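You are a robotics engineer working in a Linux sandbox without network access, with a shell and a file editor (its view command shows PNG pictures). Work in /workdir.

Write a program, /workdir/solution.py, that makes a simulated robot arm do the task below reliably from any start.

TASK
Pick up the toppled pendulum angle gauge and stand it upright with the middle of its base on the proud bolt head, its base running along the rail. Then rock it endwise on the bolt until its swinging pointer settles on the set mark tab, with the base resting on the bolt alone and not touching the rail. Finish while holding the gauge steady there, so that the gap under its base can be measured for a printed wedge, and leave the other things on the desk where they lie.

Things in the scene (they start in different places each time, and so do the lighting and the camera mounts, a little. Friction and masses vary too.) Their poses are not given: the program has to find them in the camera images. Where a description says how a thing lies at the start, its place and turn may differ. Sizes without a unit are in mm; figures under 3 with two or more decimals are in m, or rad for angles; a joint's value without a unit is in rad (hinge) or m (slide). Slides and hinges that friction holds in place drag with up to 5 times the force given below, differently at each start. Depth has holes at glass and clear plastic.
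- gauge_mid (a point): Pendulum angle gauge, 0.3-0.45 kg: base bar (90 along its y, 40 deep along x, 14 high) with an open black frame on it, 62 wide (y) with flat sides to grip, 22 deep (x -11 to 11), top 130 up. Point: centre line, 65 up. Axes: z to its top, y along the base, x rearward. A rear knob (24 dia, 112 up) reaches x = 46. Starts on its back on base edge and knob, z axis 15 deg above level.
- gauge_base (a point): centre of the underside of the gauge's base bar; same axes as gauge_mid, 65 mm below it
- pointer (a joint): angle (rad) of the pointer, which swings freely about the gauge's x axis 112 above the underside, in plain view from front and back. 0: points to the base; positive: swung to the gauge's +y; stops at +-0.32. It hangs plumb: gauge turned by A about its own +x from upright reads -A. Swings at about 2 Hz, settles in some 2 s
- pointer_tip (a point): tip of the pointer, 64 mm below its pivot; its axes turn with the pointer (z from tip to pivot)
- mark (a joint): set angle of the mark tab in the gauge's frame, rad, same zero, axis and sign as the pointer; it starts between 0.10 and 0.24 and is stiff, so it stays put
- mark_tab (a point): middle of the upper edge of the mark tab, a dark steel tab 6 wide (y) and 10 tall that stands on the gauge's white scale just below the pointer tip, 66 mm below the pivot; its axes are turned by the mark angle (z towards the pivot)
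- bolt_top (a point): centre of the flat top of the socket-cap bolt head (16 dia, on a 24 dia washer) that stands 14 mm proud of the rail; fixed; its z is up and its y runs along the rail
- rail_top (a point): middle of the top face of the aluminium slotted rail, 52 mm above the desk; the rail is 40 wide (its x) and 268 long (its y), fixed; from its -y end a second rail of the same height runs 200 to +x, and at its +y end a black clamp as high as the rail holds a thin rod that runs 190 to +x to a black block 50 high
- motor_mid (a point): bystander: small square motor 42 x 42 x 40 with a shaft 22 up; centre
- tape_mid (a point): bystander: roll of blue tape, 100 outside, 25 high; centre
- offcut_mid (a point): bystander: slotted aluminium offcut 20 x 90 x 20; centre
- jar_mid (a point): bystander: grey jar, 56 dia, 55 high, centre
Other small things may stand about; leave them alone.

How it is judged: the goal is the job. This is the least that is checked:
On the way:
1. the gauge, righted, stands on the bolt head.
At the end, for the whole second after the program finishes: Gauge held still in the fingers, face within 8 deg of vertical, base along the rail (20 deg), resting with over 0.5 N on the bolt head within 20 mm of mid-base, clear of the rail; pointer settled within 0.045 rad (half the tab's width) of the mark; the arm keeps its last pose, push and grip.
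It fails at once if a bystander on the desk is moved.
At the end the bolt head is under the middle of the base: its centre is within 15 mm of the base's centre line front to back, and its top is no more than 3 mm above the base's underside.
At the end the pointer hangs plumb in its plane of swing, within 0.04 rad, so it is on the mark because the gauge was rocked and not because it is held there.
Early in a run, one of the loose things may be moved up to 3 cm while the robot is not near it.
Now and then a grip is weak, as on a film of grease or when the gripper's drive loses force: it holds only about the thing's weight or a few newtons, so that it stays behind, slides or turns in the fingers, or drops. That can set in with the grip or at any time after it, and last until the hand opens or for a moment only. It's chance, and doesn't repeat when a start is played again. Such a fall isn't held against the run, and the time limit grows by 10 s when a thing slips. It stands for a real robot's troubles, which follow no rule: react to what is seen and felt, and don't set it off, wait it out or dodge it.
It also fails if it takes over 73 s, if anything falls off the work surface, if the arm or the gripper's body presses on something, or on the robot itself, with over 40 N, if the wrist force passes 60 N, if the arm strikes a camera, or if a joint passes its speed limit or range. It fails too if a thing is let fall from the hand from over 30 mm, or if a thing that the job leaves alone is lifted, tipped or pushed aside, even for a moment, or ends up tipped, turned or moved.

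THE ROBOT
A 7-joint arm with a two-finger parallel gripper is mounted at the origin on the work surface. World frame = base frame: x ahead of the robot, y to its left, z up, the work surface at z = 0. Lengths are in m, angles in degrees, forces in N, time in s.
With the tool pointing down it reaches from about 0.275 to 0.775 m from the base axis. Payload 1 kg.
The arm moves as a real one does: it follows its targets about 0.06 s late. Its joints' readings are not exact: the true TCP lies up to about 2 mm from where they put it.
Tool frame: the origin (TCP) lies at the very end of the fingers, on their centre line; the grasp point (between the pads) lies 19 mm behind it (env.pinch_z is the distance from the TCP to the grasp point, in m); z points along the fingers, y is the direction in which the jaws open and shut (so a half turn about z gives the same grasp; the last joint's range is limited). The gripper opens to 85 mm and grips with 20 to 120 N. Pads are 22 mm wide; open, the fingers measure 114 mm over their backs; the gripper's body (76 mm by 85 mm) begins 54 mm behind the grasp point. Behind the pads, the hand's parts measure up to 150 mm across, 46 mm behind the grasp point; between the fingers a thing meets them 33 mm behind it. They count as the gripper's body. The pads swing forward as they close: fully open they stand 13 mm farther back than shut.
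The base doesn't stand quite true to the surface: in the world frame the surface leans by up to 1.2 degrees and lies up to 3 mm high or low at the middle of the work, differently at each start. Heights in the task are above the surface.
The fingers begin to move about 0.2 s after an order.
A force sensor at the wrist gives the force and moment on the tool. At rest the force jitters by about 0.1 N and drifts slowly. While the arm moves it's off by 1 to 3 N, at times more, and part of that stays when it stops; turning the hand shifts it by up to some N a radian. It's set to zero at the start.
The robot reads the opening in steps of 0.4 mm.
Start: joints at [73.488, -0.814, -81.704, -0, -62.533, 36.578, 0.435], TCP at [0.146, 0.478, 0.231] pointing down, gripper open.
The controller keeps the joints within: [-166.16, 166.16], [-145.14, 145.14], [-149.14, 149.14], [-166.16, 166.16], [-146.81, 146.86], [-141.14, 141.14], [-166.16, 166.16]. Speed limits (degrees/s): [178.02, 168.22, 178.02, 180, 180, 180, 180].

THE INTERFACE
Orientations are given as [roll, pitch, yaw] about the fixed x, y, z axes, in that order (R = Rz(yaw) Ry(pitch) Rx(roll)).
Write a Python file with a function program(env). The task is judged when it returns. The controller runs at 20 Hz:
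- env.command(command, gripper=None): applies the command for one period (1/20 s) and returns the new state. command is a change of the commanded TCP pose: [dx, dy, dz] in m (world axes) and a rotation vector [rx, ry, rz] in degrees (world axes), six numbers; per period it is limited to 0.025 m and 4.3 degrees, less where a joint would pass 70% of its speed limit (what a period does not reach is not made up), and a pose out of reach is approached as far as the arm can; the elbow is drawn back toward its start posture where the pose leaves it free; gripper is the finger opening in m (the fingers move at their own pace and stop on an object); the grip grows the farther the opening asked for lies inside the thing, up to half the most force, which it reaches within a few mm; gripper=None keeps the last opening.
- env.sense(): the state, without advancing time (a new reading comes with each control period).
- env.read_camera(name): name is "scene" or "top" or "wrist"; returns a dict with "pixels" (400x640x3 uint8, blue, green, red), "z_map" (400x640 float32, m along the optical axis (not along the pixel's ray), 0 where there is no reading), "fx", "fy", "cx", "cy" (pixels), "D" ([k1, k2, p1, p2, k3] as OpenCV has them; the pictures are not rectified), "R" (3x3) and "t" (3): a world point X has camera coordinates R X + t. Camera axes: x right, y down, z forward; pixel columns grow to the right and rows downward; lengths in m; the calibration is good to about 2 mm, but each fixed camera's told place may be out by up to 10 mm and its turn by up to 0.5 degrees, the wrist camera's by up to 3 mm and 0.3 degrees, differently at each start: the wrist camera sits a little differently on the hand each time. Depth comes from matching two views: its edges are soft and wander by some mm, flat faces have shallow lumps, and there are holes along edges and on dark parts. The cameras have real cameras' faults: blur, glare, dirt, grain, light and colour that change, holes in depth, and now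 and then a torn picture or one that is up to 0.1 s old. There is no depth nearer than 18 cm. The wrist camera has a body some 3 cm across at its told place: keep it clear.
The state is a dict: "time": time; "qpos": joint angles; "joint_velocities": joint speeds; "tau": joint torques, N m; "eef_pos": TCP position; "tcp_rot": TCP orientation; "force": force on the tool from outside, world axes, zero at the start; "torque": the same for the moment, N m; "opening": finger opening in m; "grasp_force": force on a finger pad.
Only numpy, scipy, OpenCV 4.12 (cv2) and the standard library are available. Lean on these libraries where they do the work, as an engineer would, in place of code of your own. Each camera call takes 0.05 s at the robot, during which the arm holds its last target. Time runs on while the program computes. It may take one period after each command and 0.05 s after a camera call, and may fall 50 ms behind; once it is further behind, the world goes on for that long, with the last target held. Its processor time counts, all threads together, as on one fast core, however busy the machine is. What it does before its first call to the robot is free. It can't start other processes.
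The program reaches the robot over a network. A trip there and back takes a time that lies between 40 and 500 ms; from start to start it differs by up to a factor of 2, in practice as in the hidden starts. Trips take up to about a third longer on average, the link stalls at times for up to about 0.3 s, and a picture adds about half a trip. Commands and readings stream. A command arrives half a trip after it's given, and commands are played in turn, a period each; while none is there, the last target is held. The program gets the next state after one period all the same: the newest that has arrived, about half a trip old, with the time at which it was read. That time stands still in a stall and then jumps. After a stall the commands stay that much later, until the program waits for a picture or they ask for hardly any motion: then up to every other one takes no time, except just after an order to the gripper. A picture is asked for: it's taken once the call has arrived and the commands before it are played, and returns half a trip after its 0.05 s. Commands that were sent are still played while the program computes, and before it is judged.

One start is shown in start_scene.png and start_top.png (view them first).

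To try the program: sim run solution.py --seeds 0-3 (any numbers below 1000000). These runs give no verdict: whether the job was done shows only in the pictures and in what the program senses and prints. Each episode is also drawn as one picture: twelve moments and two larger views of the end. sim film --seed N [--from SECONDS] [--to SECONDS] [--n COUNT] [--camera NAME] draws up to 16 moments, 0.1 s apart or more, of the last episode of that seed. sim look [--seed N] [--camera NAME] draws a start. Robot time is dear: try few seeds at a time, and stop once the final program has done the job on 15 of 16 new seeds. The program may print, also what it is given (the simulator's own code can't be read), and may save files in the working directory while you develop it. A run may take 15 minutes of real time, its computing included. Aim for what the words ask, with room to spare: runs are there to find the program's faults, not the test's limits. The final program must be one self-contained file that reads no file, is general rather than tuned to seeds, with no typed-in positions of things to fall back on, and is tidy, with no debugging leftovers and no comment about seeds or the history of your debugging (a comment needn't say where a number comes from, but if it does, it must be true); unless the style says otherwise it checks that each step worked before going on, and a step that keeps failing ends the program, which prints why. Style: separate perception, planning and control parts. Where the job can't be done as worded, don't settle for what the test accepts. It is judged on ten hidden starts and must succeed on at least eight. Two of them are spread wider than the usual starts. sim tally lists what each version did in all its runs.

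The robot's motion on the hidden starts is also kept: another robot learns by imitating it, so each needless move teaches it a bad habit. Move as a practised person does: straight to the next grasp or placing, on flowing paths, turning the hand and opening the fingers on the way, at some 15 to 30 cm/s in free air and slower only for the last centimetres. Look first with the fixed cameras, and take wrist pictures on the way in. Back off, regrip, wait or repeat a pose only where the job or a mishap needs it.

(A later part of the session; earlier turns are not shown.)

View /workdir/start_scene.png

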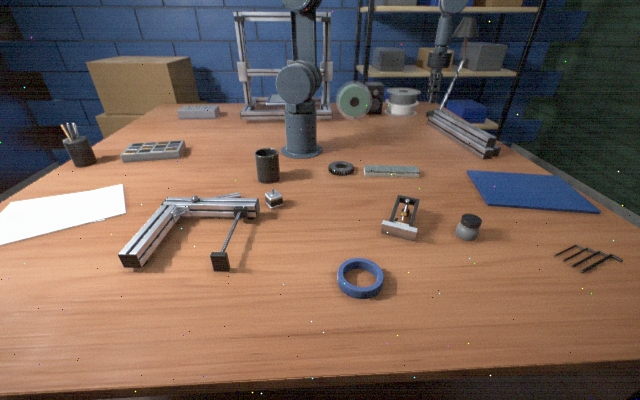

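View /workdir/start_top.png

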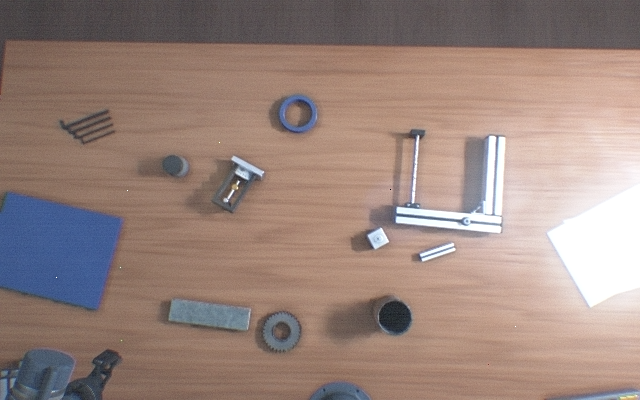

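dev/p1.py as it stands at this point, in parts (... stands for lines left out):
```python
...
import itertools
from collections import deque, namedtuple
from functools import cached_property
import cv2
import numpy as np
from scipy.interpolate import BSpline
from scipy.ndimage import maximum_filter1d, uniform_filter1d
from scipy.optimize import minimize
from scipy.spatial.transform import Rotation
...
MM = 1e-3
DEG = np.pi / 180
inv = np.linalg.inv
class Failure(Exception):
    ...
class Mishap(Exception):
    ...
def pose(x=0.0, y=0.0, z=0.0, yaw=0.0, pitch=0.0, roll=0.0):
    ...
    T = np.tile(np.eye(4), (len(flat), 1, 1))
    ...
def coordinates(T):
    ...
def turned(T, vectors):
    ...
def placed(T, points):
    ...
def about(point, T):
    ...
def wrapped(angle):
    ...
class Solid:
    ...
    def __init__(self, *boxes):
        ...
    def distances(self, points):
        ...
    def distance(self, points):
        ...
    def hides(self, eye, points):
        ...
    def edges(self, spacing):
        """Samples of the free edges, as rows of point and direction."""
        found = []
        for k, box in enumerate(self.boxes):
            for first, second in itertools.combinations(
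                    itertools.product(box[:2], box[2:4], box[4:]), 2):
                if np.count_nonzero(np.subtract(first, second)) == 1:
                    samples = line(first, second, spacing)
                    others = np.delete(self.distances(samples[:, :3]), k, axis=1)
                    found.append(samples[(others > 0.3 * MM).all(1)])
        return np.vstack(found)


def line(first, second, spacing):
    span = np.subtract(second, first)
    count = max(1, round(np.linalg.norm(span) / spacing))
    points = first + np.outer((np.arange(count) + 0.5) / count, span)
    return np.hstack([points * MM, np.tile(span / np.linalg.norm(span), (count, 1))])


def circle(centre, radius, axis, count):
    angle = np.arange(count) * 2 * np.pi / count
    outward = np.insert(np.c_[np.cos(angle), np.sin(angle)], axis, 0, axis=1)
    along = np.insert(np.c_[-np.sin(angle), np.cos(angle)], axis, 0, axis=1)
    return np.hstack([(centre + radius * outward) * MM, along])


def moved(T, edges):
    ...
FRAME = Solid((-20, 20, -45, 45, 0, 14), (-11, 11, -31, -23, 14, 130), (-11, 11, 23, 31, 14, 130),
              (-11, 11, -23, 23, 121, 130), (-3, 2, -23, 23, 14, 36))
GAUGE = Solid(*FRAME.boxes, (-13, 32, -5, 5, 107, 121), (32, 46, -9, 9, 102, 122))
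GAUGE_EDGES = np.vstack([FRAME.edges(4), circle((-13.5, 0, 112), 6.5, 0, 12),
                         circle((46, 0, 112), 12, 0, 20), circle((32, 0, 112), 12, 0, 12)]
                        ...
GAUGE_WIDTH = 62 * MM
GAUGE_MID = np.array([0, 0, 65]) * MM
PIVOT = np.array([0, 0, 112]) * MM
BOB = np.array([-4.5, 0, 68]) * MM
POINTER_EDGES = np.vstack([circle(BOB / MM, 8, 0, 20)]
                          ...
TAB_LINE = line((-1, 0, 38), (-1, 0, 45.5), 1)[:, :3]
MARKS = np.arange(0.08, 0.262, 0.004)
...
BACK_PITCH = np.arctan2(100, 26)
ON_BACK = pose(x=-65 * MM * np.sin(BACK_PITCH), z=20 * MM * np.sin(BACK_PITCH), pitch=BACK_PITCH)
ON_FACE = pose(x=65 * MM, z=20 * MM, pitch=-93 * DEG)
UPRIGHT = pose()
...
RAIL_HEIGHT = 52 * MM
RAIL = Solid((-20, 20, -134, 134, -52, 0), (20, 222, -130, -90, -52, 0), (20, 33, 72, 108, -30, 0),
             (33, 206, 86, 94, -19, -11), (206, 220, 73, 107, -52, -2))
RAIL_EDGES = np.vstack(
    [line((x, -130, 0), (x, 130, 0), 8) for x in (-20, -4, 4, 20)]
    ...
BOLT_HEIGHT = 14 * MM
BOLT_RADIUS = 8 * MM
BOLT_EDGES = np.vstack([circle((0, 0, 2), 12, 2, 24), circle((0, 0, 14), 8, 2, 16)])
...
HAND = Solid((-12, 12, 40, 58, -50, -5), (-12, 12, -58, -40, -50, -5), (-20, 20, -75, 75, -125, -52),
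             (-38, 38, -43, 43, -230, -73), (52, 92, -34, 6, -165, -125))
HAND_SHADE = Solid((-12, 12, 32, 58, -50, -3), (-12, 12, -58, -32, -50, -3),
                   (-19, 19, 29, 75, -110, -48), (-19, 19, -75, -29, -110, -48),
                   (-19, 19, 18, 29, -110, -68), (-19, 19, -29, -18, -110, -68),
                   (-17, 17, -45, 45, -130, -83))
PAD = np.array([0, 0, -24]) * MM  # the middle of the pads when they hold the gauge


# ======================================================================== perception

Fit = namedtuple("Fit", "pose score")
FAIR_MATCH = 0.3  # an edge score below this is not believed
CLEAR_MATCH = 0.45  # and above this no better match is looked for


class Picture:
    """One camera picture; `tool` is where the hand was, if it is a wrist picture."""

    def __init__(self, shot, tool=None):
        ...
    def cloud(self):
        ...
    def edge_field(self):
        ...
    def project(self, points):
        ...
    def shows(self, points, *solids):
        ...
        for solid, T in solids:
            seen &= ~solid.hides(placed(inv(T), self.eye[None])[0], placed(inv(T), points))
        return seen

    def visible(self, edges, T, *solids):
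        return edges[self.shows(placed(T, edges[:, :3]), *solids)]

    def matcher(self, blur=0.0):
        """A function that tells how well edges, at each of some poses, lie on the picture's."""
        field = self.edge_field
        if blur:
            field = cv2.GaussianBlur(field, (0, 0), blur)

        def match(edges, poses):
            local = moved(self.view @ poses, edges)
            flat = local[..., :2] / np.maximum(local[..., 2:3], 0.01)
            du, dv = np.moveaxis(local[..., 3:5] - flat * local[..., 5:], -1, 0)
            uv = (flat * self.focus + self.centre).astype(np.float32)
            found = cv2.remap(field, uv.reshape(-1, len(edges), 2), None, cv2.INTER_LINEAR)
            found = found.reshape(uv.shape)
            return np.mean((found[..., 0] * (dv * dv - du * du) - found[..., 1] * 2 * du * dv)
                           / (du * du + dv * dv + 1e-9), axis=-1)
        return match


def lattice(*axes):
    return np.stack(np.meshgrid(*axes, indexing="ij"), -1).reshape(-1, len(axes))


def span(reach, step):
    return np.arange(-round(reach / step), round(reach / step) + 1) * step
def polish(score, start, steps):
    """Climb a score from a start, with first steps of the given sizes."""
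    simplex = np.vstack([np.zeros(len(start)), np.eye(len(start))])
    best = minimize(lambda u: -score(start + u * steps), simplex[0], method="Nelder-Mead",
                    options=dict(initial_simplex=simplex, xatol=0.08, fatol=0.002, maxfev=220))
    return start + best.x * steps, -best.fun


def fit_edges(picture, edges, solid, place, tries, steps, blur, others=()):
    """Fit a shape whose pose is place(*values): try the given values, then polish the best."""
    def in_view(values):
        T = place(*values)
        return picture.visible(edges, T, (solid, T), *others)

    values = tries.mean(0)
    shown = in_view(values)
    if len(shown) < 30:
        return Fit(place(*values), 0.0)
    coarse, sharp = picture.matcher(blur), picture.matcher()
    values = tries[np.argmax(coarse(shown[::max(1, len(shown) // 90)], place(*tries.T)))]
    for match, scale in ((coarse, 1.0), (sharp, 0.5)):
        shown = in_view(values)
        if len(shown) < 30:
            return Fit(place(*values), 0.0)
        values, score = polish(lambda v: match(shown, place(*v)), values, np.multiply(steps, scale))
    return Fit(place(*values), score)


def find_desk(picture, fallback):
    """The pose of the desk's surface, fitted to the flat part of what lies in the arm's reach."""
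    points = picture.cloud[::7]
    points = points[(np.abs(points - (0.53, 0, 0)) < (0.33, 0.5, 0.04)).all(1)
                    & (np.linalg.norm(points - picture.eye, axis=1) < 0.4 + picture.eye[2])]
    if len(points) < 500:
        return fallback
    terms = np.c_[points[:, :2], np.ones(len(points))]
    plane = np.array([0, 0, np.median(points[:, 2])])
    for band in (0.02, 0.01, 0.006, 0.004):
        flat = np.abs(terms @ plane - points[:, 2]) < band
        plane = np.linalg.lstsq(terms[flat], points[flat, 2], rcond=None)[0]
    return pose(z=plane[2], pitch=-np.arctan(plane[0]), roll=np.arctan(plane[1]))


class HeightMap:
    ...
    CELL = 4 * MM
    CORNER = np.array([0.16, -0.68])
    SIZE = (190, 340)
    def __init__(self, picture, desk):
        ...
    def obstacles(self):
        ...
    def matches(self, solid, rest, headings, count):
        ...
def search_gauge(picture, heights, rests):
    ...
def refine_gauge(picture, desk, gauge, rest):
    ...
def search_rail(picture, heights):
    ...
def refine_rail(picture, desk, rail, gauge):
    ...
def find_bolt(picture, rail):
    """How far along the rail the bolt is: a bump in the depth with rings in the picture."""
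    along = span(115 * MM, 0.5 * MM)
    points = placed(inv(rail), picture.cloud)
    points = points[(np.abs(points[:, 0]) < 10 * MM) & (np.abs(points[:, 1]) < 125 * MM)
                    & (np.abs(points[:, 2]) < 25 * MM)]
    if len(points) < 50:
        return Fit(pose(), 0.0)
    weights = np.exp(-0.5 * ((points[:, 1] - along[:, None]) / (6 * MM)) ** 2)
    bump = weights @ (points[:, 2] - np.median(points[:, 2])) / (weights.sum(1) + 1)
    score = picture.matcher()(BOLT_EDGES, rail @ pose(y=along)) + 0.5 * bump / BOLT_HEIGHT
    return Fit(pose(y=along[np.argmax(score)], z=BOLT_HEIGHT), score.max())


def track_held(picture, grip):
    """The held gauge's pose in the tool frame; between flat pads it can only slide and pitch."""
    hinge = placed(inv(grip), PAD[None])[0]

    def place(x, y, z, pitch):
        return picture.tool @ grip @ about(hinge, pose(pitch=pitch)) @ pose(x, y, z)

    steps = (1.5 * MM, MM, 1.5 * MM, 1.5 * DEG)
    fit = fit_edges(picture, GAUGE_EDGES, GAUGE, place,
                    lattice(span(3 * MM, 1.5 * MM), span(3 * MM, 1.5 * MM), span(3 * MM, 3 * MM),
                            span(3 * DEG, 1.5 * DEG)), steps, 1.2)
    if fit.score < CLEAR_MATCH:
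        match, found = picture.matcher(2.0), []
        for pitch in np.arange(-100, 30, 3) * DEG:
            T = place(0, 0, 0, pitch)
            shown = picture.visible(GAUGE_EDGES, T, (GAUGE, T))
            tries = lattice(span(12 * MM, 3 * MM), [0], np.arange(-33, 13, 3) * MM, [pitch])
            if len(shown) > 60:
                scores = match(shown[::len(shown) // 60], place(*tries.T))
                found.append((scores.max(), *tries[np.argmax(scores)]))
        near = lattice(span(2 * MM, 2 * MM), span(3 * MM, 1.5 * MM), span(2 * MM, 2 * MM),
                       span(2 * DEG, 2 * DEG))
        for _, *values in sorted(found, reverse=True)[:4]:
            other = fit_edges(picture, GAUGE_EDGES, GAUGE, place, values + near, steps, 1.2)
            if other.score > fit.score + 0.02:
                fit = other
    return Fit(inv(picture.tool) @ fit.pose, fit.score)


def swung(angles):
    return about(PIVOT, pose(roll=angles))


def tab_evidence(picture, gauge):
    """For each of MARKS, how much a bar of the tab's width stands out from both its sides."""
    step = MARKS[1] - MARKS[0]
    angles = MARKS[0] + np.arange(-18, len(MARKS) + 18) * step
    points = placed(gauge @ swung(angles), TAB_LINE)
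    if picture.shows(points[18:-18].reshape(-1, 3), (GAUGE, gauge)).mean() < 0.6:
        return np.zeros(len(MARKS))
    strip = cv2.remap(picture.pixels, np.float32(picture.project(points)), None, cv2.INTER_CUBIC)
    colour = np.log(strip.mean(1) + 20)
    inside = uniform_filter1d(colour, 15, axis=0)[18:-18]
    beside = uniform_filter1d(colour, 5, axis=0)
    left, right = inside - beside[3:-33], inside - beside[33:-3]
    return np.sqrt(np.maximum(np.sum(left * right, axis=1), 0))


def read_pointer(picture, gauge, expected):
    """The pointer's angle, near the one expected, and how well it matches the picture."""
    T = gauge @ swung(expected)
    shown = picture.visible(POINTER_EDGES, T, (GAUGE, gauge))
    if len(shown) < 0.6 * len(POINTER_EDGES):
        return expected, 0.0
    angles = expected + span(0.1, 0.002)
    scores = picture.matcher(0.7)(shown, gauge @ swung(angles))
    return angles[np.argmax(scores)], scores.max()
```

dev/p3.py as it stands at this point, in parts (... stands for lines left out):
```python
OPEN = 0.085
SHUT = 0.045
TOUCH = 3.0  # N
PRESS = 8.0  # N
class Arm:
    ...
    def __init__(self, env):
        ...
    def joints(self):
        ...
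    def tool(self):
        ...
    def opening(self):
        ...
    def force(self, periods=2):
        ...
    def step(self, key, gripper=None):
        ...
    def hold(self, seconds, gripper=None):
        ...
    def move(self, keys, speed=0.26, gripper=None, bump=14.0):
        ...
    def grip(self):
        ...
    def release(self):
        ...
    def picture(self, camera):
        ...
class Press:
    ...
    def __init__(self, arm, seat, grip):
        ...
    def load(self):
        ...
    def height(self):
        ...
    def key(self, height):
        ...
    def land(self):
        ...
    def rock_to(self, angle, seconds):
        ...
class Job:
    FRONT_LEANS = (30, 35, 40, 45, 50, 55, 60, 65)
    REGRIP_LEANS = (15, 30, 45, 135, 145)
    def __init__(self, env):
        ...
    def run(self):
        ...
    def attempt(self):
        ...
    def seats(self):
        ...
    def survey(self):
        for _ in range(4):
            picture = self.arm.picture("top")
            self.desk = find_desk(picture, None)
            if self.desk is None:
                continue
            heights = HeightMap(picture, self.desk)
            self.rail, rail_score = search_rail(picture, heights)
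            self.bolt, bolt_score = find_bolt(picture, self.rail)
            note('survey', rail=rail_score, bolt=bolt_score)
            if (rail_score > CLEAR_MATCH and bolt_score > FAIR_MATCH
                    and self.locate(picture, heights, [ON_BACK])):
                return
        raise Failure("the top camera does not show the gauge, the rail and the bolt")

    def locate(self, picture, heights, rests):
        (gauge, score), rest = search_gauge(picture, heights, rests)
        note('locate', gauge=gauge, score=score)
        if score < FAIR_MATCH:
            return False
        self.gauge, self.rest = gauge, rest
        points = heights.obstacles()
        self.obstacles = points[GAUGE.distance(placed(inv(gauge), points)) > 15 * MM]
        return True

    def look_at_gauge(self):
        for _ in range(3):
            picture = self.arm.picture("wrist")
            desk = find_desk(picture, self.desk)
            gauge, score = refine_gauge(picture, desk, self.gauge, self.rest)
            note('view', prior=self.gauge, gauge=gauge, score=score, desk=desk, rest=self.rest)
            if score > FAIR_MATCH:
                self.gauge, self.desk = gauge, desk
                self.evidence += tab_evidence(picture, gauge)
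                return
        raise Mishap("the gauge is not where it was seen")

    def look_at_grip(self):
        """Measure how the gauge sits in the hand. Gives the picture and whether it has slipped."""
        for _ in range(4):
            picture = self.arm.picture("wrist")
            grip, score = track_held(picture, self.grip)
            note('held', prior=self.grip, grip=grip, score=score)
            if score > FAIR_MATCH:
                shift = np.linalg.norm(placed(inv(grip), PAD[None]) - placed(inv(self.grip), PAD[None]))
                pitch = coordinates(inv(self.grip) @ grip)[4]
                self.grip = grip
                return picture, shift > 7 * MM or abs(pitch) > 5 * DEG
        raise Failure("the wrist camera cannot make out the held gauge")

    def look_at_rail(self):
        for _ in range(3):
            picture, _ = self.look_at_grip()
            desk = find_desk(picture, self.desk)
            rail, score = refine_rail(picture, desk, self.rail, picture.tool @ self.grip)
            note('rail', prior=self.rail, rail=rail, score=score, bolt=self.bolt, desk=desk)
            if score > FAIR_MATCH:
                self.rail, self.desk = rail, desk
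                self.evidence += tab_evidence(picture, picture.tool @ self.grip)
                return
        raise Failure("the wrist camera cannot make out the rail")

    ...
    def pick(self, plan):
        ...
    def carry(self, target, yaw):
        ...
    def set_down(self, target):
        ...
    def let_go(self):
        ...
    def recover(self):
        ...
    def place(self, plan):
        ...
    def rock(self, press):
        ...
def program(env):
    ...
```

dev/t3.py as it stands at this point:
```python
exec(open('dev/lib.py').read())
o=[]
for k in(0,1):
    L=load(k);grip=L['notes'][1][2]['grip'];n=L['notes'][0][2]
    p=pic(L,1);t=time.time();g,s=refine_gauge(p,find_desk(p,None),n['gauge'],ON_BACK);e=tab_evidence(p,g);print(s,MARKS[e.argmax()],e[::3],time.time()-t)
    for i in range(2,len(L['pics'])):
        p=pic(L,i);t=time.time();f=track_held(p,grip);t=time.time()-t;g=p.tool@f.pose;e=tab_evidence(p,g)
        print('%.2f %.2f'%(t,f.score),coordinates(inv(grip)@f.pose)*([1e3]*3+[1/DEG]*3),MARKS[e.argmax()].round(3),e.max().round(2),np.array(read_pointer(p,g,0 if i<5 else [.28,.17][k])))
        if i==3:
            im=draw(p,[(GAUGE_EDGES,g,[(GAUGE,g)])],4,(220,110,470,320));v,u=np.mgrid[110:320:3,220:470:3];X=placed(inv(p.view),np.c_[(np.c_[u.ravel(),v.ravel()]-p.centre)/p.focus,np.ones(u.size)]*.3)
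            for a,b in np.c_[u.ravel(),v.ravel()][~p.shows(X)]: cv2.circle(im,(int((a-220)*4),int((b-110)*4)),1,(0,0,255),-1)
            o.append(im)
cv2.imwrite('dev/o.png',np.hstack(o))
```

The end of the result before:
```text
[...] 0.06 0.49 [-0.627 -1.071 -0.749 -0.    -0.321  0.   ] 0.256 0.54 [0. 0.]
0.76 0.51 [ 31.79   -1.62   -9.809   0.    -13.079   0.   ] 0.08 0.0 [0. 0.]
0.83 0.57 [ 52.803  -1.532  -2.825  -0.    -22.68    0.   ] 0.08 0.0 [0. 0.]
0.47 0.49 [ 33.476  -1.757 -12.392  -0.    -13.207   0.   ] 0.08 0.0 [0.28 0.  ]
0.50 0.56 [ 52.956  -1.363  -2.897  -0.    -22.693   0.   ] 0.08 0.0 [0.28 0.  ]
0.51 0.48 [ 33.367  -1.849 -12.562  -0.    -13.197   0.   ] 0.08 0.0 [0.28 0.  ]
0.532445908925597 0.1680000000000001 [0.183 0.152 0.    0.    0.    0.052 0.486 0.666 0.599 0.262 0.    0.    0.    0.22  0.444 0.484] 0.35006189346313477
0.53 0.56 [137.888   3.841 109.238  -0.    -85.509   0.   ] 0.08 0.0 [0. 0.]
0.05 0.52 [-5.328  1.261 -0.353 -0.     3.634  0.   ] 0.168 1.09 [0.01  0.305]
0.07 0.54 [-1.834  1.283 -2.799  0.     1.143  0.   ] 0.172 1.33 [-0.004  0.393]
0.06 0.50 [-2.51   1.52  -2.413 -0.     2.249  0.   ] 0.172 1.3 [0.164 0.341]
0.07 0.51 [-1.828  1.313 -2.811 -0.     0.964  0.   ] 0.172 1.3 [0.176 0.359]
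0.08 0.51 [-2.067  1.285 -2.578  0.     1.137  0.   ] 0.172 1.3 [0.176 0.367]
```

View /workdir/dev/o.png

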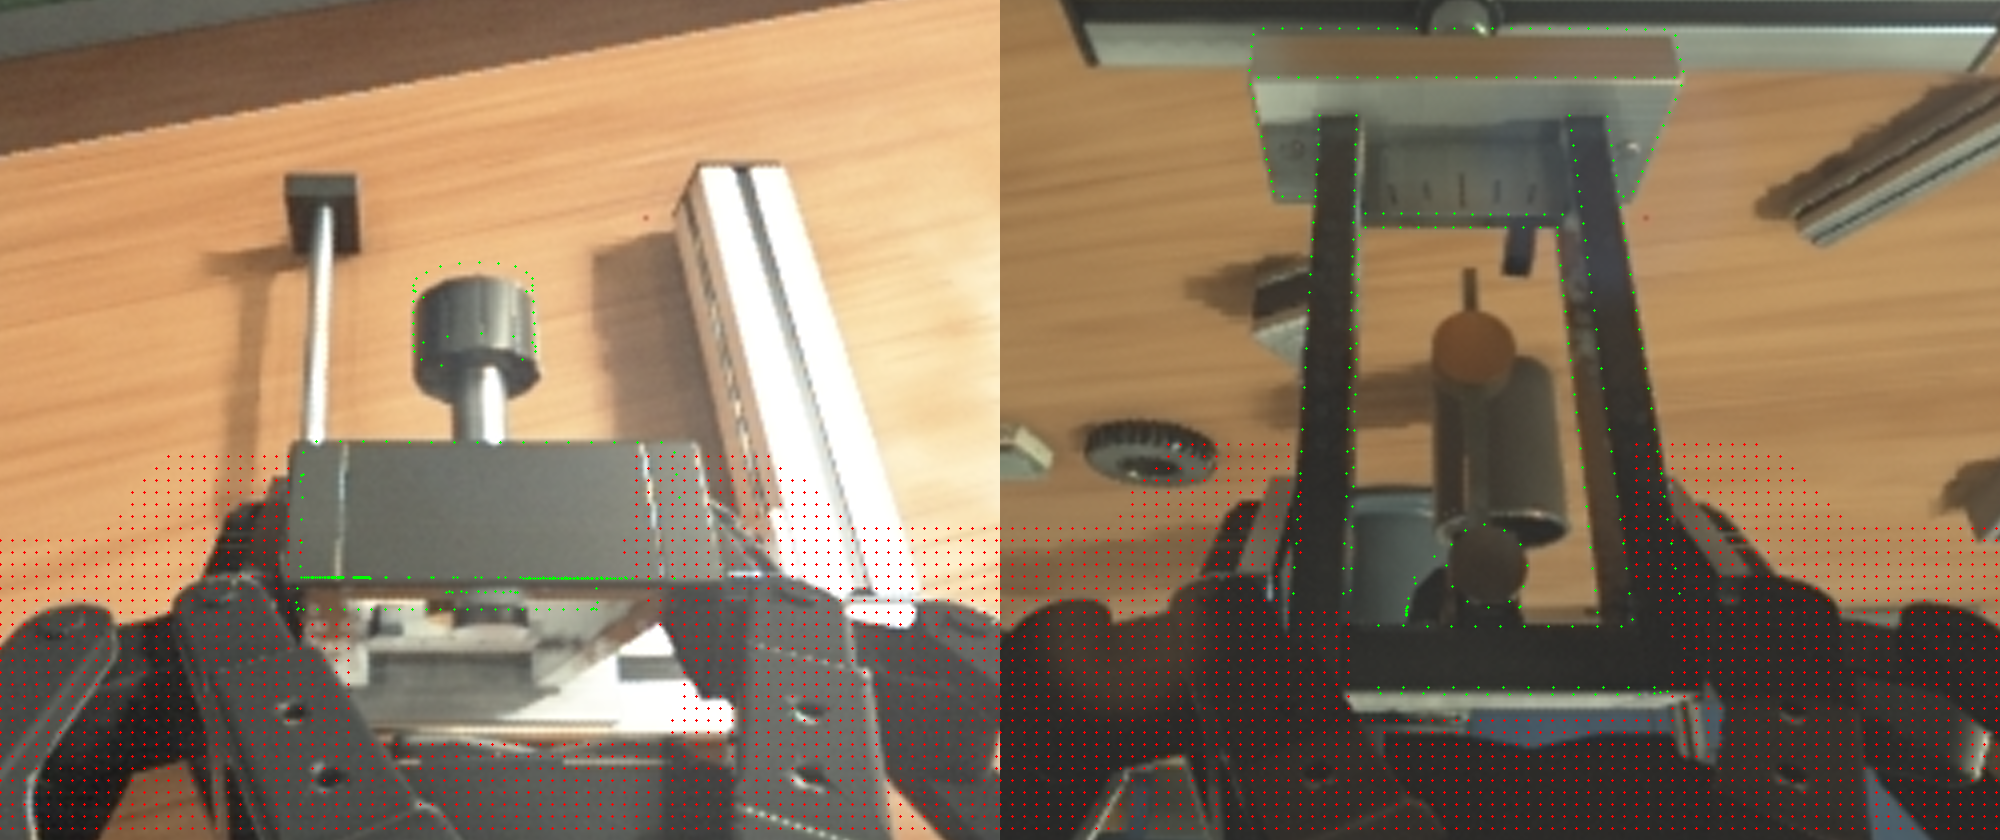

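```bash
cd /workdir; python3 - <<'E'
s=open('dev/p1.py').read()
def rep(a,b):
    global s
    assert a in s,a
    s=s.replace(a,b)
rep("np.tile(span / np.linalg.norm(span), (count, 1))])","np.tile(span / count * MM, (count, 1))])")
rep("np.hstack([(centre + radius * outward) * MM, along])","np.hstack([centre + radius * outward, along * 2 * np.pi * radius / count]) * MM")
rep("as rows of point and direction","as rows of a point and the stretch of edge that it stands for")
a=s.index('    def matcher');b=s.index('def lattice')
s=s[:a]+'''    def drawn(self, edges, poses):
        """Where edge samples fall in the picture, and their stretches in pixels."""
        local = moved(self.view @ poses, edges)
        depth = np.maximum(local[..., 2:3], 0.01)
        flat = local[..., :2] / depth
        return (flat * self.focus + self.centre,
                (local[..., 3:5] - flat * local[..., 5:]) / depth * self.focus)

    def matcher(self, blur=0.0):
        """A function that tells how well edges, at each of some poses, lie on the picture's."""
        field = self.edge_field
        if blur:
            field = cv2.GaussianBlur(field, (0, 0), blur)

        def match(edges, poses):
            uv, stretch = self.drawn(edges, poses)
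            du, dv = stretch[..., 0], stretch[..., 1]
            length = np.hypot(du, dv) + 1e-6
            found = cv2.remap(field, np.float32(uv).reshape(-1, len(edges), 2), None,
                              cv2.INTER_LINEAR).reshape(uv.shape)
            along = (found[..., 0] * (dv * dv - du * du) - found[..., 1] * 2 * du * dv) / length
            return along.sum(-1) / length.sum(-1)
        return match


'''+s[b:]
rep('namedtuple("Fit", "pose score")','namedtuple("Fit", "pose score support", defaults=[0.0])')
a=s.index('def fit_edges');b=s.index('def find_desk')
s=s[:a]+'''def fit_edges(picture, edges, solid, place, tries, steps, blur, others=()):
    """Fit a shape whose pose is place(*values): try the given values, then polish the best.
    The support is how much more edge, in pixels, the fit explains than chance would."""
    def in_view(values):
        T = place(*values)
        return picture.visible(edges, T, (solid, T), *others)

    values = tries.mean(0)
    shown = in_view(values)
    if len(shown) < 30:
        return Fit(place(*values), 0.0)
    coarse, sharp = picture.matcher(blur), picture.matcher()
    rough = coarse(shown[::max(1, len(shown) * len(tries) // 250000)], place(*tries.T))
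    best = tries[np.argsort(-rough)[:30]]
    shown = in_view(best[0])
    if len(shown) < 30:
        return Fit(place(*values), 0.0)
    values = best[np.argmax(coarse(shown, place(*best.T)))]
    for match, scale in ((coarse, 1.0), (sharp, 0.5)):
        values, score = polish(lambda v: match(shown, place(*v)), values, np.multiply(steps, scale))
    length = np.linalg.norm(picture.drawn(shown, place(*values))[1], axis=1).sum()
    return Fit(place(*values), score, (score - 0.15) * length)


'''+s[b:]
rep('''    return Fit(pose(y=along[np.argmax(score)], z=BOLT_HEIGHT), score.max())''','''    return Fit(pose(y=along[np.argmax(score)], z=BOLT_HEIGHT), score.max())''')
a=s.index('def track_held');b=s.index('def swung')
s=s[:a]+'''def track_held(picture, grip):
    """The held gauge's pose in the tool frame; between flat pads it can only slide and pitch."""
    hinge = placed(inv(grip), PAD[None])[0]

    def place(x, y, z, pitch):
        return picture.tool @ grip @ about(hinge, pose(pitch=pitch)) @ pose(x, y, z)

    steps = (MM, 0.7 * MM, MM, DEG)
    near = lattice(span(2 * MM, MM), span(3 * MM, MM), span(2 * MM, 2 * MM), span(2 * DEG, DEG))
    fit = fit_edges(picture, GAUGE_EDGES, GAUGE, place, near, steps, 0.8)
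    if fit.score < HELD_MATCH:
        match, found = picture.matcher(1.5), []
        for pitch in np.arange(-100, 30, 3) * DEG:
            T = place(0, 0, 0, pitch)
            shown = picture.visible(GAUGE_EDGES[::2], T, (GAUGE, T))
            tries = lattice(span(10 * MM, 2.5 * MM), [0], np.arange(-33, 13, 3) * MM, [pitch])
            if len(shown) > 20:
                scores = match(shown, place(*tries.T))
                length = np.linalg.norm(picture.drawn(shown, T)[1], axis=1).sum()
                found.append(((scores.max() - 0.08) * length, *tries[np.argmax(scores)]))
        others = [fit_edges(picture, GAUGE_EDGES, GAUGE, place, values + near[::2], steps, 0.8)
                  for _, *values in sorted(found, reverse=True)[:4]]
        fit = max([fit._replace(support=1.2 * fit.support)] + others, key=lambda f: f.support)
    return fit._replace(pose=inv(picture.tool) @ fit.pose)


'''+s[b:]
rep("CLEAR_MATCH = 0.45","HELD_MATCH = 0.4\nCLEAR_MATCH = 0.45")
open('dev/p1.py','w').write(s)
s=open('dev/p3.py').read()
rep("rail_score = search","rail_score, _ = search");rep("bolt_score = find","bolt_score, _ = find");rep("(gauge, score), rest","(gauge, score, _), rest")
s=s.replace("score = refine_","score, _ = refine_").replace("score = track_","score, _ = track_")
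open('dev/p3.py','w').write(s)
E
sed -i 's/g,s=refine/g,s,_=refine/; s/(t,f.score),/(t,f.score),int(f.support),/' dev/t3.py; python3 dev/t3.py; sed -i 's/^        p=pic(L,i);t=time.time();f=track/        HELD_MATCH=1;p=pic(L,i);t=time.time();f=track/' dev/t3.py; python3 dev/t3.py
```

View /workdir/dev/o.png

```text
0.5490770667591917 0.21200000000000013 [0.    0.    0.    0.076 0.129 0.133 0.    0.    0.    0.    0.234 0.315 0.213 0.    0.156 0.293] 0.46327948570251465
0.10 0.55 335 [-0.607 -1.094 -0.986  0.    -0.284  0.   ] 0.256 0.54 [0. 0.]
0.12 0.42 219 [-5.83  -1.003 -1.429  0.     1.994  0.   ] 0.096 0.04 [0. 0.]
0.14 0.42 229 [-2.321 -1.293 -3.329 -0.     1.134  0.   ] 0.132 0.12 [0. 0.]
0.08 0.41 219 [-1.469 -1.079 -2.754 -0.     0.553  0.   ] 0.136 0.29 [0.348 0.276]
0.09 0.42 225 [-1.573 -1.267 -3.046 -0.     0.577  0.   ] 0.148 0.29 [0.354 0.29 ]
0.09 0.41 218 [-1.585 -1.095 -2.896 -0.     0.591  0.   ] 0.144 0.26 [0.348 0.265]
0.5275212446623434 0.1680000000000001 [0.183 0.148 0.    0.    0.    0.068 0.49  0.669 0.6   0.26  0.    0.    0.    0.226 0.449 0.487] 0.3069014549255371
0.09 0.45 437 [-1.131  0.645  0.369 -0.     1.145  0.   ] 0.156 0.2 [0.002 0.587]
0.08 0.52 533 [-3.337  1.265 -0.66   0.     2.072  0.   ] 0.172 1.11 [0.01  0.303]
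0.11 0.53 551 [-1.859  1.314 -2.838  0.     1.286  0.   ] 0.172 1.33 [-0.004  0.39 ]
0.08 0.49 497 [-2.658  1.441 -2.29  -0.     2.207  0.   ] 0.172 1.3 [0.164 0.352]
0.09 0.49 500 [-3.109  1.352 -2.084  0.     2.104  0.   ] 0.172 1.3 [0.172 0.41 ]
0.09 0.49 498 [-3.413  1.317 -1.928  0.     2.175  0.   ] 0.172 1.3 [0.174 0.405]
0.5490770667591917 0.21200000000000013 [0.    0.    0.    0.076 0.129 0.133 0.    0.    0.    0.    0.234 0.315 0.213 0.    0.156 0.293] 0.15012598037719727
0.53 0.55 402 [-0.607 -1.094 -0.986  0.    -0.284  0.   ] 0.256 0.54 [0. 0.]
0.52 0.42 263 [-5.83  -1.003 -1.429  0.     1.994  0.   ] 0.096 0.04 [0. 0.]
0.55 0.42 275 [-2.321 -1.293 -3.329 -0.     1.134  0.   ] 0.132 0.12 [0. 0.]
0.54 0.41 263 [-1.469 -1.079 -2.754 -0.     0.553  0.   ] 0.136 0.29 [0.348 0.276]
0.56 0.42 271 [-1.573 -1.267 -3.046 -0.     0.577  0.   ] 0.148 0.29 [0.354 0.29 ]
0.55 0.41 262 [-1.585 -1.095 -2.896 -0.     0.591  0.   ] 0.144 0.26 [0.348 0.265]
0.5275212446623434 0.1680000000000001 [0.183 0.148 0.    0.    0.    0.068 0.49  0.669 0.6   0.26  0.    0.    0.    0.226 0.449 0.487] 0.17518305778503418
0.58 0.45 524 [-1.131  0.645  0.369 -0.     1.145  0.   ] 0.156 0.2 [0.002 0.587]
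0.52 0.52 640 [-3.337  1.265 -0.66   0.     2.072  0.   ] 0.172 1.11 [0.01  0.303]
0.61 0.53 662 [-1.859  1.314 -2.838  0.     1.286  0.   ] 0.172 1.33 [-0.004  0.39 ]
0.55 0.49 596 [-2.658  1.441 -2.29  -0.     2.207  0.   ] 0.172 1.3 [0.164 0.352]
0.55 0.49 600 [-3.109  1.352 -2.084  0.     2.104  0.   ] 0.172 1.3 [0.172 0.41 ]
0.55 0.49 598 [-3.413  1.317 -1.928  0.     2.175  0.   ] 0.172 1.3 [0.174 0.405]
```

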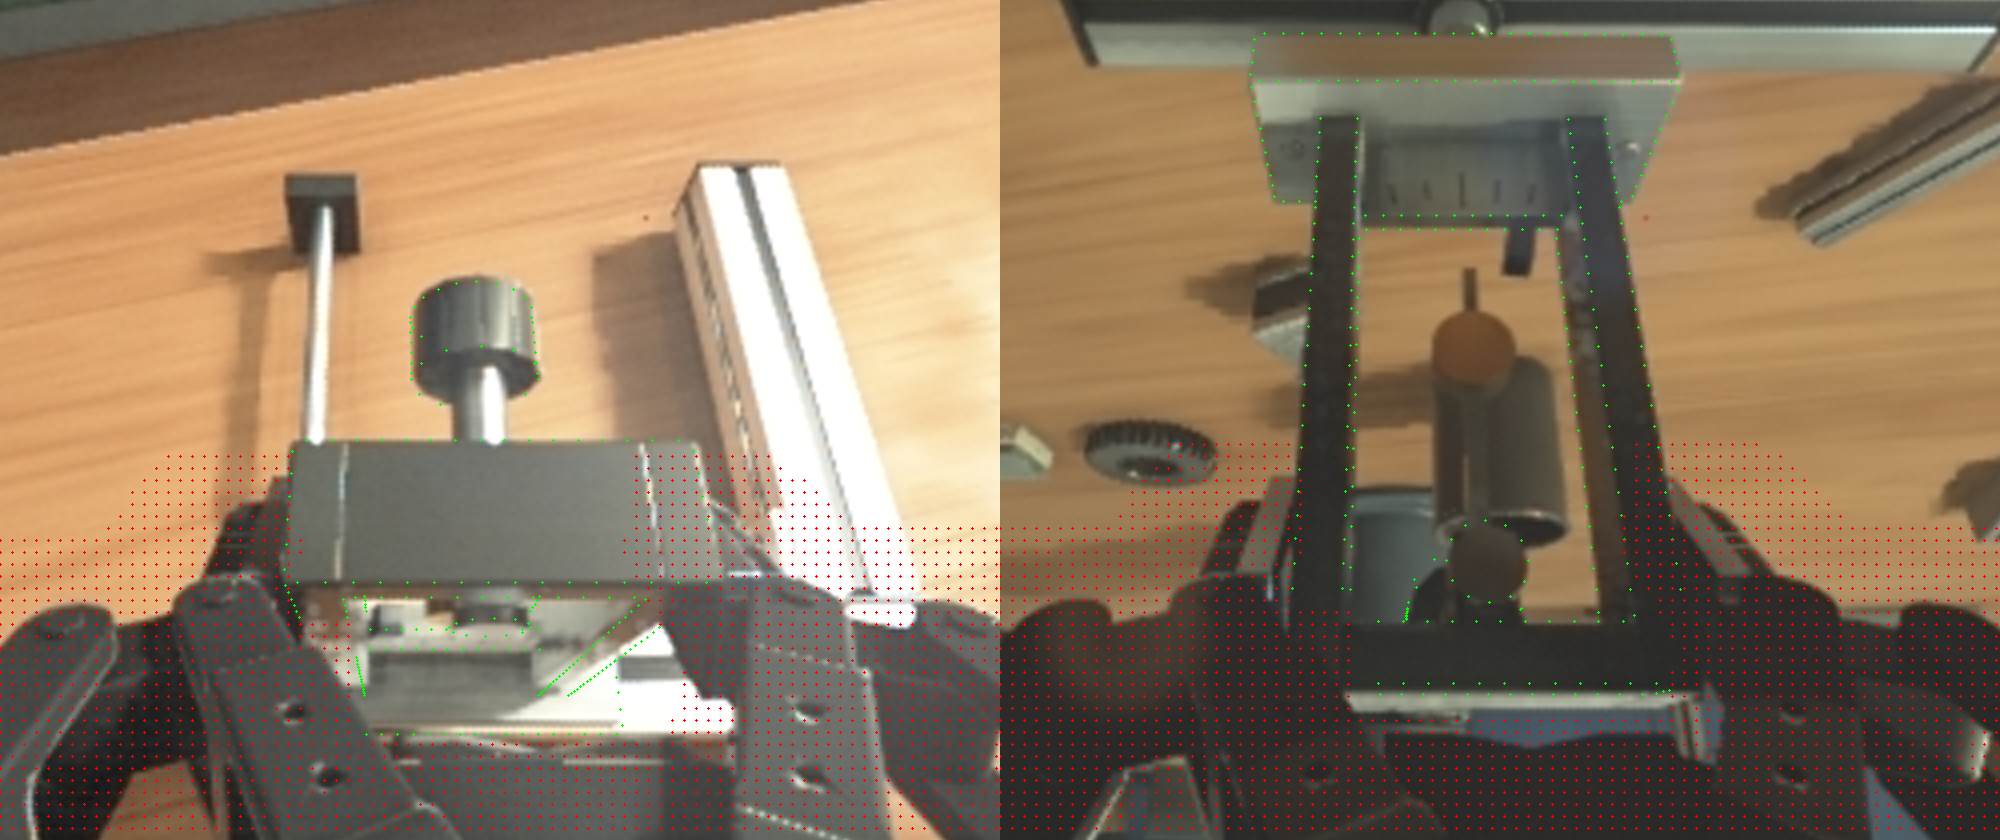

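```bash
cd /workdir; python3 - <<'E'
s=open('dev/p1.py').read()
def rep(a,b):
    global s
    assert a in s,a
    s=s.replace(a,b)
rep('''def tab_evidence''','''def faces(picture, gauge):
    """Whether the camera sees the gauge's scale from far enough out of its plane to read it."""
    sight = placed(inv(gauge), picture.eye[None])[0] - TAB_LINE.mean(0)
    return abs(sight[0]) > 0.45 * np.linalg.norm(sight)


def tab_evidence''')
rep('''    if picture.shows(points[18:-18].reshape(-1, 3), (GAUGE, gauge)).mean() < 0.6:
''','''    shown = picture.shows(points[18:-18].reshape(-1, 3), (GAUGE, gauge))
    if not faces(picture, gauge) or shown.mean() < 0.6:
''')
rep("if len(shown) < 0.6 * len(POINTER_EDGES):","if not faces(picture, gauge) or len(shown) < 0.6 * len(POINTER_EDGES):")
rep("HELD_MATCH = 0.4\n","HELD_MATCH = 0.38\n")
open('dev/p1.py','w').write(s)
E
cat > dev/mk.sh <<'E'
cd /workdir; cat dev/p1.py dev/p2.py dev/p3.py | grep -v "^ *note(" > solution.py; cat dev/p1.py dev/p2.py dev/p3.py dev/hook.py $1 > dev/run.py
E
sh dev/mk.sh; sim run dev/run.py --seeds 0-5
```

```text
seed 0: ran (19.02 s, 0.91 s of it while the program computed)
  peaks (forces smoothed over 0.04 s; joint_speed as a share of its limit): {'wrist_N': 8.5, 'joint_speed': 0.47}
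  printed:
    0.2 survey rail=0.680 bolt=0.523
    0.2 locate score=0.443
    0.2 plan T45 pick 30 target 0 place -14
    3.7 view score=0.588 d=[-1.1, -0.8, -5.7, -0.0, 0.1, 0.1]
    7.1 held score=0.544 d=[-0.7, -1.5, -0.7, -0.0, -0.4, 0.0]
    10.7 held score=0.412 d=[-1.8, 0.1, -3.7, -0.0, 0.6, 0.0]
    10.7 rail score=0.658 d=[-3.2, 1.4, 0.9, 0.6, 0.1, 0.2]
    10.7 mark 0.256 ev 0.47 rival 0.35
    17.0 held score=0.427 d=[0.9, -0.1, 1.7, 0.0, 0.2, 0.0]
    17.0 rock mark=0.256 plumb=0.255 pointer=0.255 score=0.000 x=2.169 y=2.965 pitch=-0.001 load=9.528 floor=-7.000 depth=2.497
    17.6 held score=0.434 d=[-0.0, 0.0, 0.0, 0.0, 0.0, 0.0]
    17.6 rock mark=0.256 plumb=0.255 pointer=0.255 score=0.000 x=2.101 y=2.957 pitch=-0.000 load=9.877 floor=-7.000 depth=2.393
    done: mark at 0.256 rad, pointer off by 0.001 rad, 9.9 N on the bolt
    log 3
seed 1: ran (17.6 s, 1.01 s of it while the program computed)
  peaks (forces smoothed over 0.04 s; joint_speed as a share of its limit): {'wrist_N': 17.92, 'joint_speed': 0.38}
  printed:
    0.3 survey rail=0.715 bolt=0.450
    0.3 locate score=0.456
    0.3 plan B60 pick 99 target 1 place 12
    4.1 view score=0.497 d=[7.1, 22.9, 23.9, -0.2, -0.5, -0.0]
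    7.4 held score=0.543 d=[-4.8, -1.5, 0.1, -0.0, 1.1, 0.0]
    10.5 held score=0.566 d=[-1.2, -0.4, 1.3, 0.0, -0.1, 0.0]
    10.5 rail score=0.754 d=[2.5, -10.5, 8.8, 0.1, 0.3, -0.4]
    10.5 mark 0.176 ev 1.45 rival 1.17
    15.4 held score=0.521 d=[-0.2, 0.0, -0.5, 0.0, 0.3, 0.0]
    15.4 rock mark=0.176 plumb=0.171 pointer=0.175 score=0.421 x=0.995 y=1.845 pitch=0.005 load=15.756 floor=-0.553 depth=0.600
    16.1 held score=0.522 d=[0.4, 0.1, 0.2, -0.0, -0.3, 0.0]
    16.1 rock mark=0.176 plumb=0.171 pointer=0.175 score=0.423 x=1.387 y=1.922 pitch=-0.001 load=13.777 floor=-0.517 depth=0.600
    done: mark at 0.176 rad, pointer off by 0.001 rad, 13.8 N on the bolt
    log 2
seed 2: ran (19.35 s, 1.33 s of it while the program computed)
  peaks (forces smoothed over 0.04 s; joint_speed as a share of its limit): {'wrist_N': 15.0, 'joint_speed': 0.53}
  printed:
    0.4 survey rail=0.718 bolt=0.530
    0.4 locate score=0.393
    0.4 plan B45 pick -111 target 1 place -11
    5.5 view score=0.429 d=[5.9, -2.8, 9.9, -0.1, 0.4, 0.9]
    8.8 held score=0.483 d=[1.1, 0.7, -1.0, 0.0, 0.8, 0.0]
    12.5 held score=0.527 d=[-2.7, -0.2, 2.3, 0.0, 1.3, 0.0]
    12.5 rail score=0.714 d=[-5.7, -2.2, 0.4, 0.3, 0.3, -0.6]
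    12.5 mark 0.168 ev 1.59 rival 1.24
    17.2 held score=0.511 d=[1.6, 0.1, -2.7, -0.0, -0.1, 0.0]
    17.2 rock mark=0.168 plumb=0.161 pointer=0.169 score=0.351 x=4.188 y=-0.652 pitch=-0.009 load=14.925 floor=0.183 depth=0.600
    17.9 held score=0.513 d=[0.1, 0.1, 0.0, -0.0, 0.2, 0.0]
    17.9 rock mark=0.168 plumb=0.161 pointer=0.167 score=0.358 x=4.197 y=-0.597 pitch=-0.006 load=14.199 floor=0.203 depth=0.600
    done: mark at 0.168 rad, pointer off by -0.000 rad, 14.2 N on the bolt
    log 5
seed 3: ran (19.35 s, 1.1 s of it while the program computed)
  peaks (forces smoothed over 0.04 s; joint_speed as a share of its limit): {'wrist_N': 14.6, 'joint_speed': 0.51}
  printed:
    0.3 survey rail=0.761 bolt=0.593
    0.3 locate score=0.453
    0.3 plan B65 pick -119 target 1 place 2
    4.9 view score=0.600 d=[1.6, -19.3, 7.9, -0.2, -0.3, 0.4]
    8.2 held score=0.569 d=[0.0, 0.1, 0.5, 0.0, 0.6, 0.0]
    11.8 held score=0.530 d=[-0.1, -0.0, -0.7, -0.0, 0.4, 0.0]
    11.8 rail score=0.748 d=[1.7, 8.5, 0.4, -0.1, 0.2, 0.4]
    11.8 mark 0.172 ev 3.43 rival 2.96
    17.2 held score=0.545 d=[-1.1, 0.5, -0.1, 0.0, 0.4, 0.0]
    17.2 rock mark=0.172 plumb=0.172 pointer=0.176 score=0.389 x=-2.294 y=1.314 pitch=0.010 load=9.631 floor=-3.437 depth=1.222
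    17.9 held score=0.549 d=[-0.0, 0.0, -0.0, 0.0, 0.1, 0.0]
    17.9 rock mark=0.172 plumb=0.172 pointer=0.176 score=0.389 x=-2.303 y=1.348 pitch=0.011 load=15.550 floor=-3.567 depth=0.898
    done: mark at 0.172 rad, pointer off by -0.004 rad, 15.5 N on the bolt
    log 4
seed 4: ran (17.32 s, 0.57 s of it while the program computed)
  peaks (forces smoothed over 0.04 s; joint_speed as a share of its limit): {'wrist_N': 23.83, 'joint_speed': 0.4}
  printed:
    0.4 survey rail=0.730 bolt=0.516
    0.4 locate score=0.499
    0.4 plan B55 pick 108 target 1 place -12
    4.0 view score=0.577 d=[-7.6, 1.1, 3.4, 0.0, -0.2, -0.5]
    7.1 held score=0.517 d=[-1.2, 0.1, -1.6, 0.0, 1.1, 0.0]
    10.7 held score=0.518 d=[-1.9, 0.1, 1.5, -0.0, 0.3, 0.0]
    10.7 rail score=0.723 d=[5.7, -0.7, 10.2, 0.6, 0.1, -0.1]
    10.7 mark 0.172 ev 2.70 rival 2.53
    15.1 held score=0.518 d=[0.7, -0.1, -1.5, -0.0, 0.3, 0.0]
    15.1 rock mark=0.172 plumb=0.171 pointer=0.183 score=0.413 x=0.317 y=-0.125 pitch=0.006 load=11.278 floor=-0.661 depth=1.506
    15.8 held score=0.522 d=[0.0, 0.0, -0.1, 0.0, 0.1, 0.0]
    15.8 rock mark=0.172 plumb=0.171 pointer=0.183 score=0.412 x=0.444 y=-0.129 pitch=0.008 load=10.412 floor=-0.405 depth=1.278
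    done: mark at 0.172 rad, pointer off by -0.011 rad, 10.4 N on the bolt
    log 6
seed 5: ran (18.25 s, 1.02 s of it while the program computed)
  peaks (forces smoothed over 0.04 s; joint_speed as a share of its limit): {'wrist_N': 18.59, 'joint_speed': 0.53}
  printed:
    0.4 survey rail=0.717 bolt=0.595
    0.4 locate score=0.463
    0.4 plan B60 pick -99 target 1 place -6
    4.6 view score=0.589 d=[-5.0, 3.2, -2.7, -0.1, 0.2, 0.1]
    7.7 held score=0.622 d=[5.9, 1.0, 0.5, -0.0, -3.0, 0.0]
    11.3 held score=0.520 d=[-0.3, -0.1, -0.6, 0.0, 1.1, 0.0]
    11.3 rail score=0.670 d=[4.1, -1.1, 3.0, 0.1, 0.2, -0.2]
    11.3 mark 0.136 ev 3.34 rival 2.95
    16.1 held score=0.484 d=[-0.6, 0.1, -0.3, 0.0, -0.1, 0.0]
    16.1 rock mark=0.136 plumb=0.131 pointer=0.127 score=0.284 x=-0.642 y=-0.404 pitch=-0.002 load=17.333 floor=-2.833 depth=0.600
    16.8 held score=0.484 d=[0.1, -0.0, -0.1, 0.0, -0.0, 0.0]
    16.8 rock mark=0.136 plumb=0.131 pointer=0.129 score=0.278 x=-0.587 y=-0.387 pitch=-0.002 load=15.622 floor=-2.802 depth=0.600
    done: mark at 0.136 rad, pointer off by 0.008 rad, 15.6 N on the bolt
    log 7
seed 0 drawn, picture: /workdir/pics/film_17_0.png
seed 1 drawn, picture: /workdir/pics/film_17_1.png
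seed 2 drawn, picture: /workdir/pics/film_17_2.png
seed 3 drawn, picture: /workdir/pics/film_17_3.png
seed 4 drawn, picture: /workdir/pics/film_17_4.png
seed 5 drawn, picture: /workdir/pics/film_17_5.png
6 run
```

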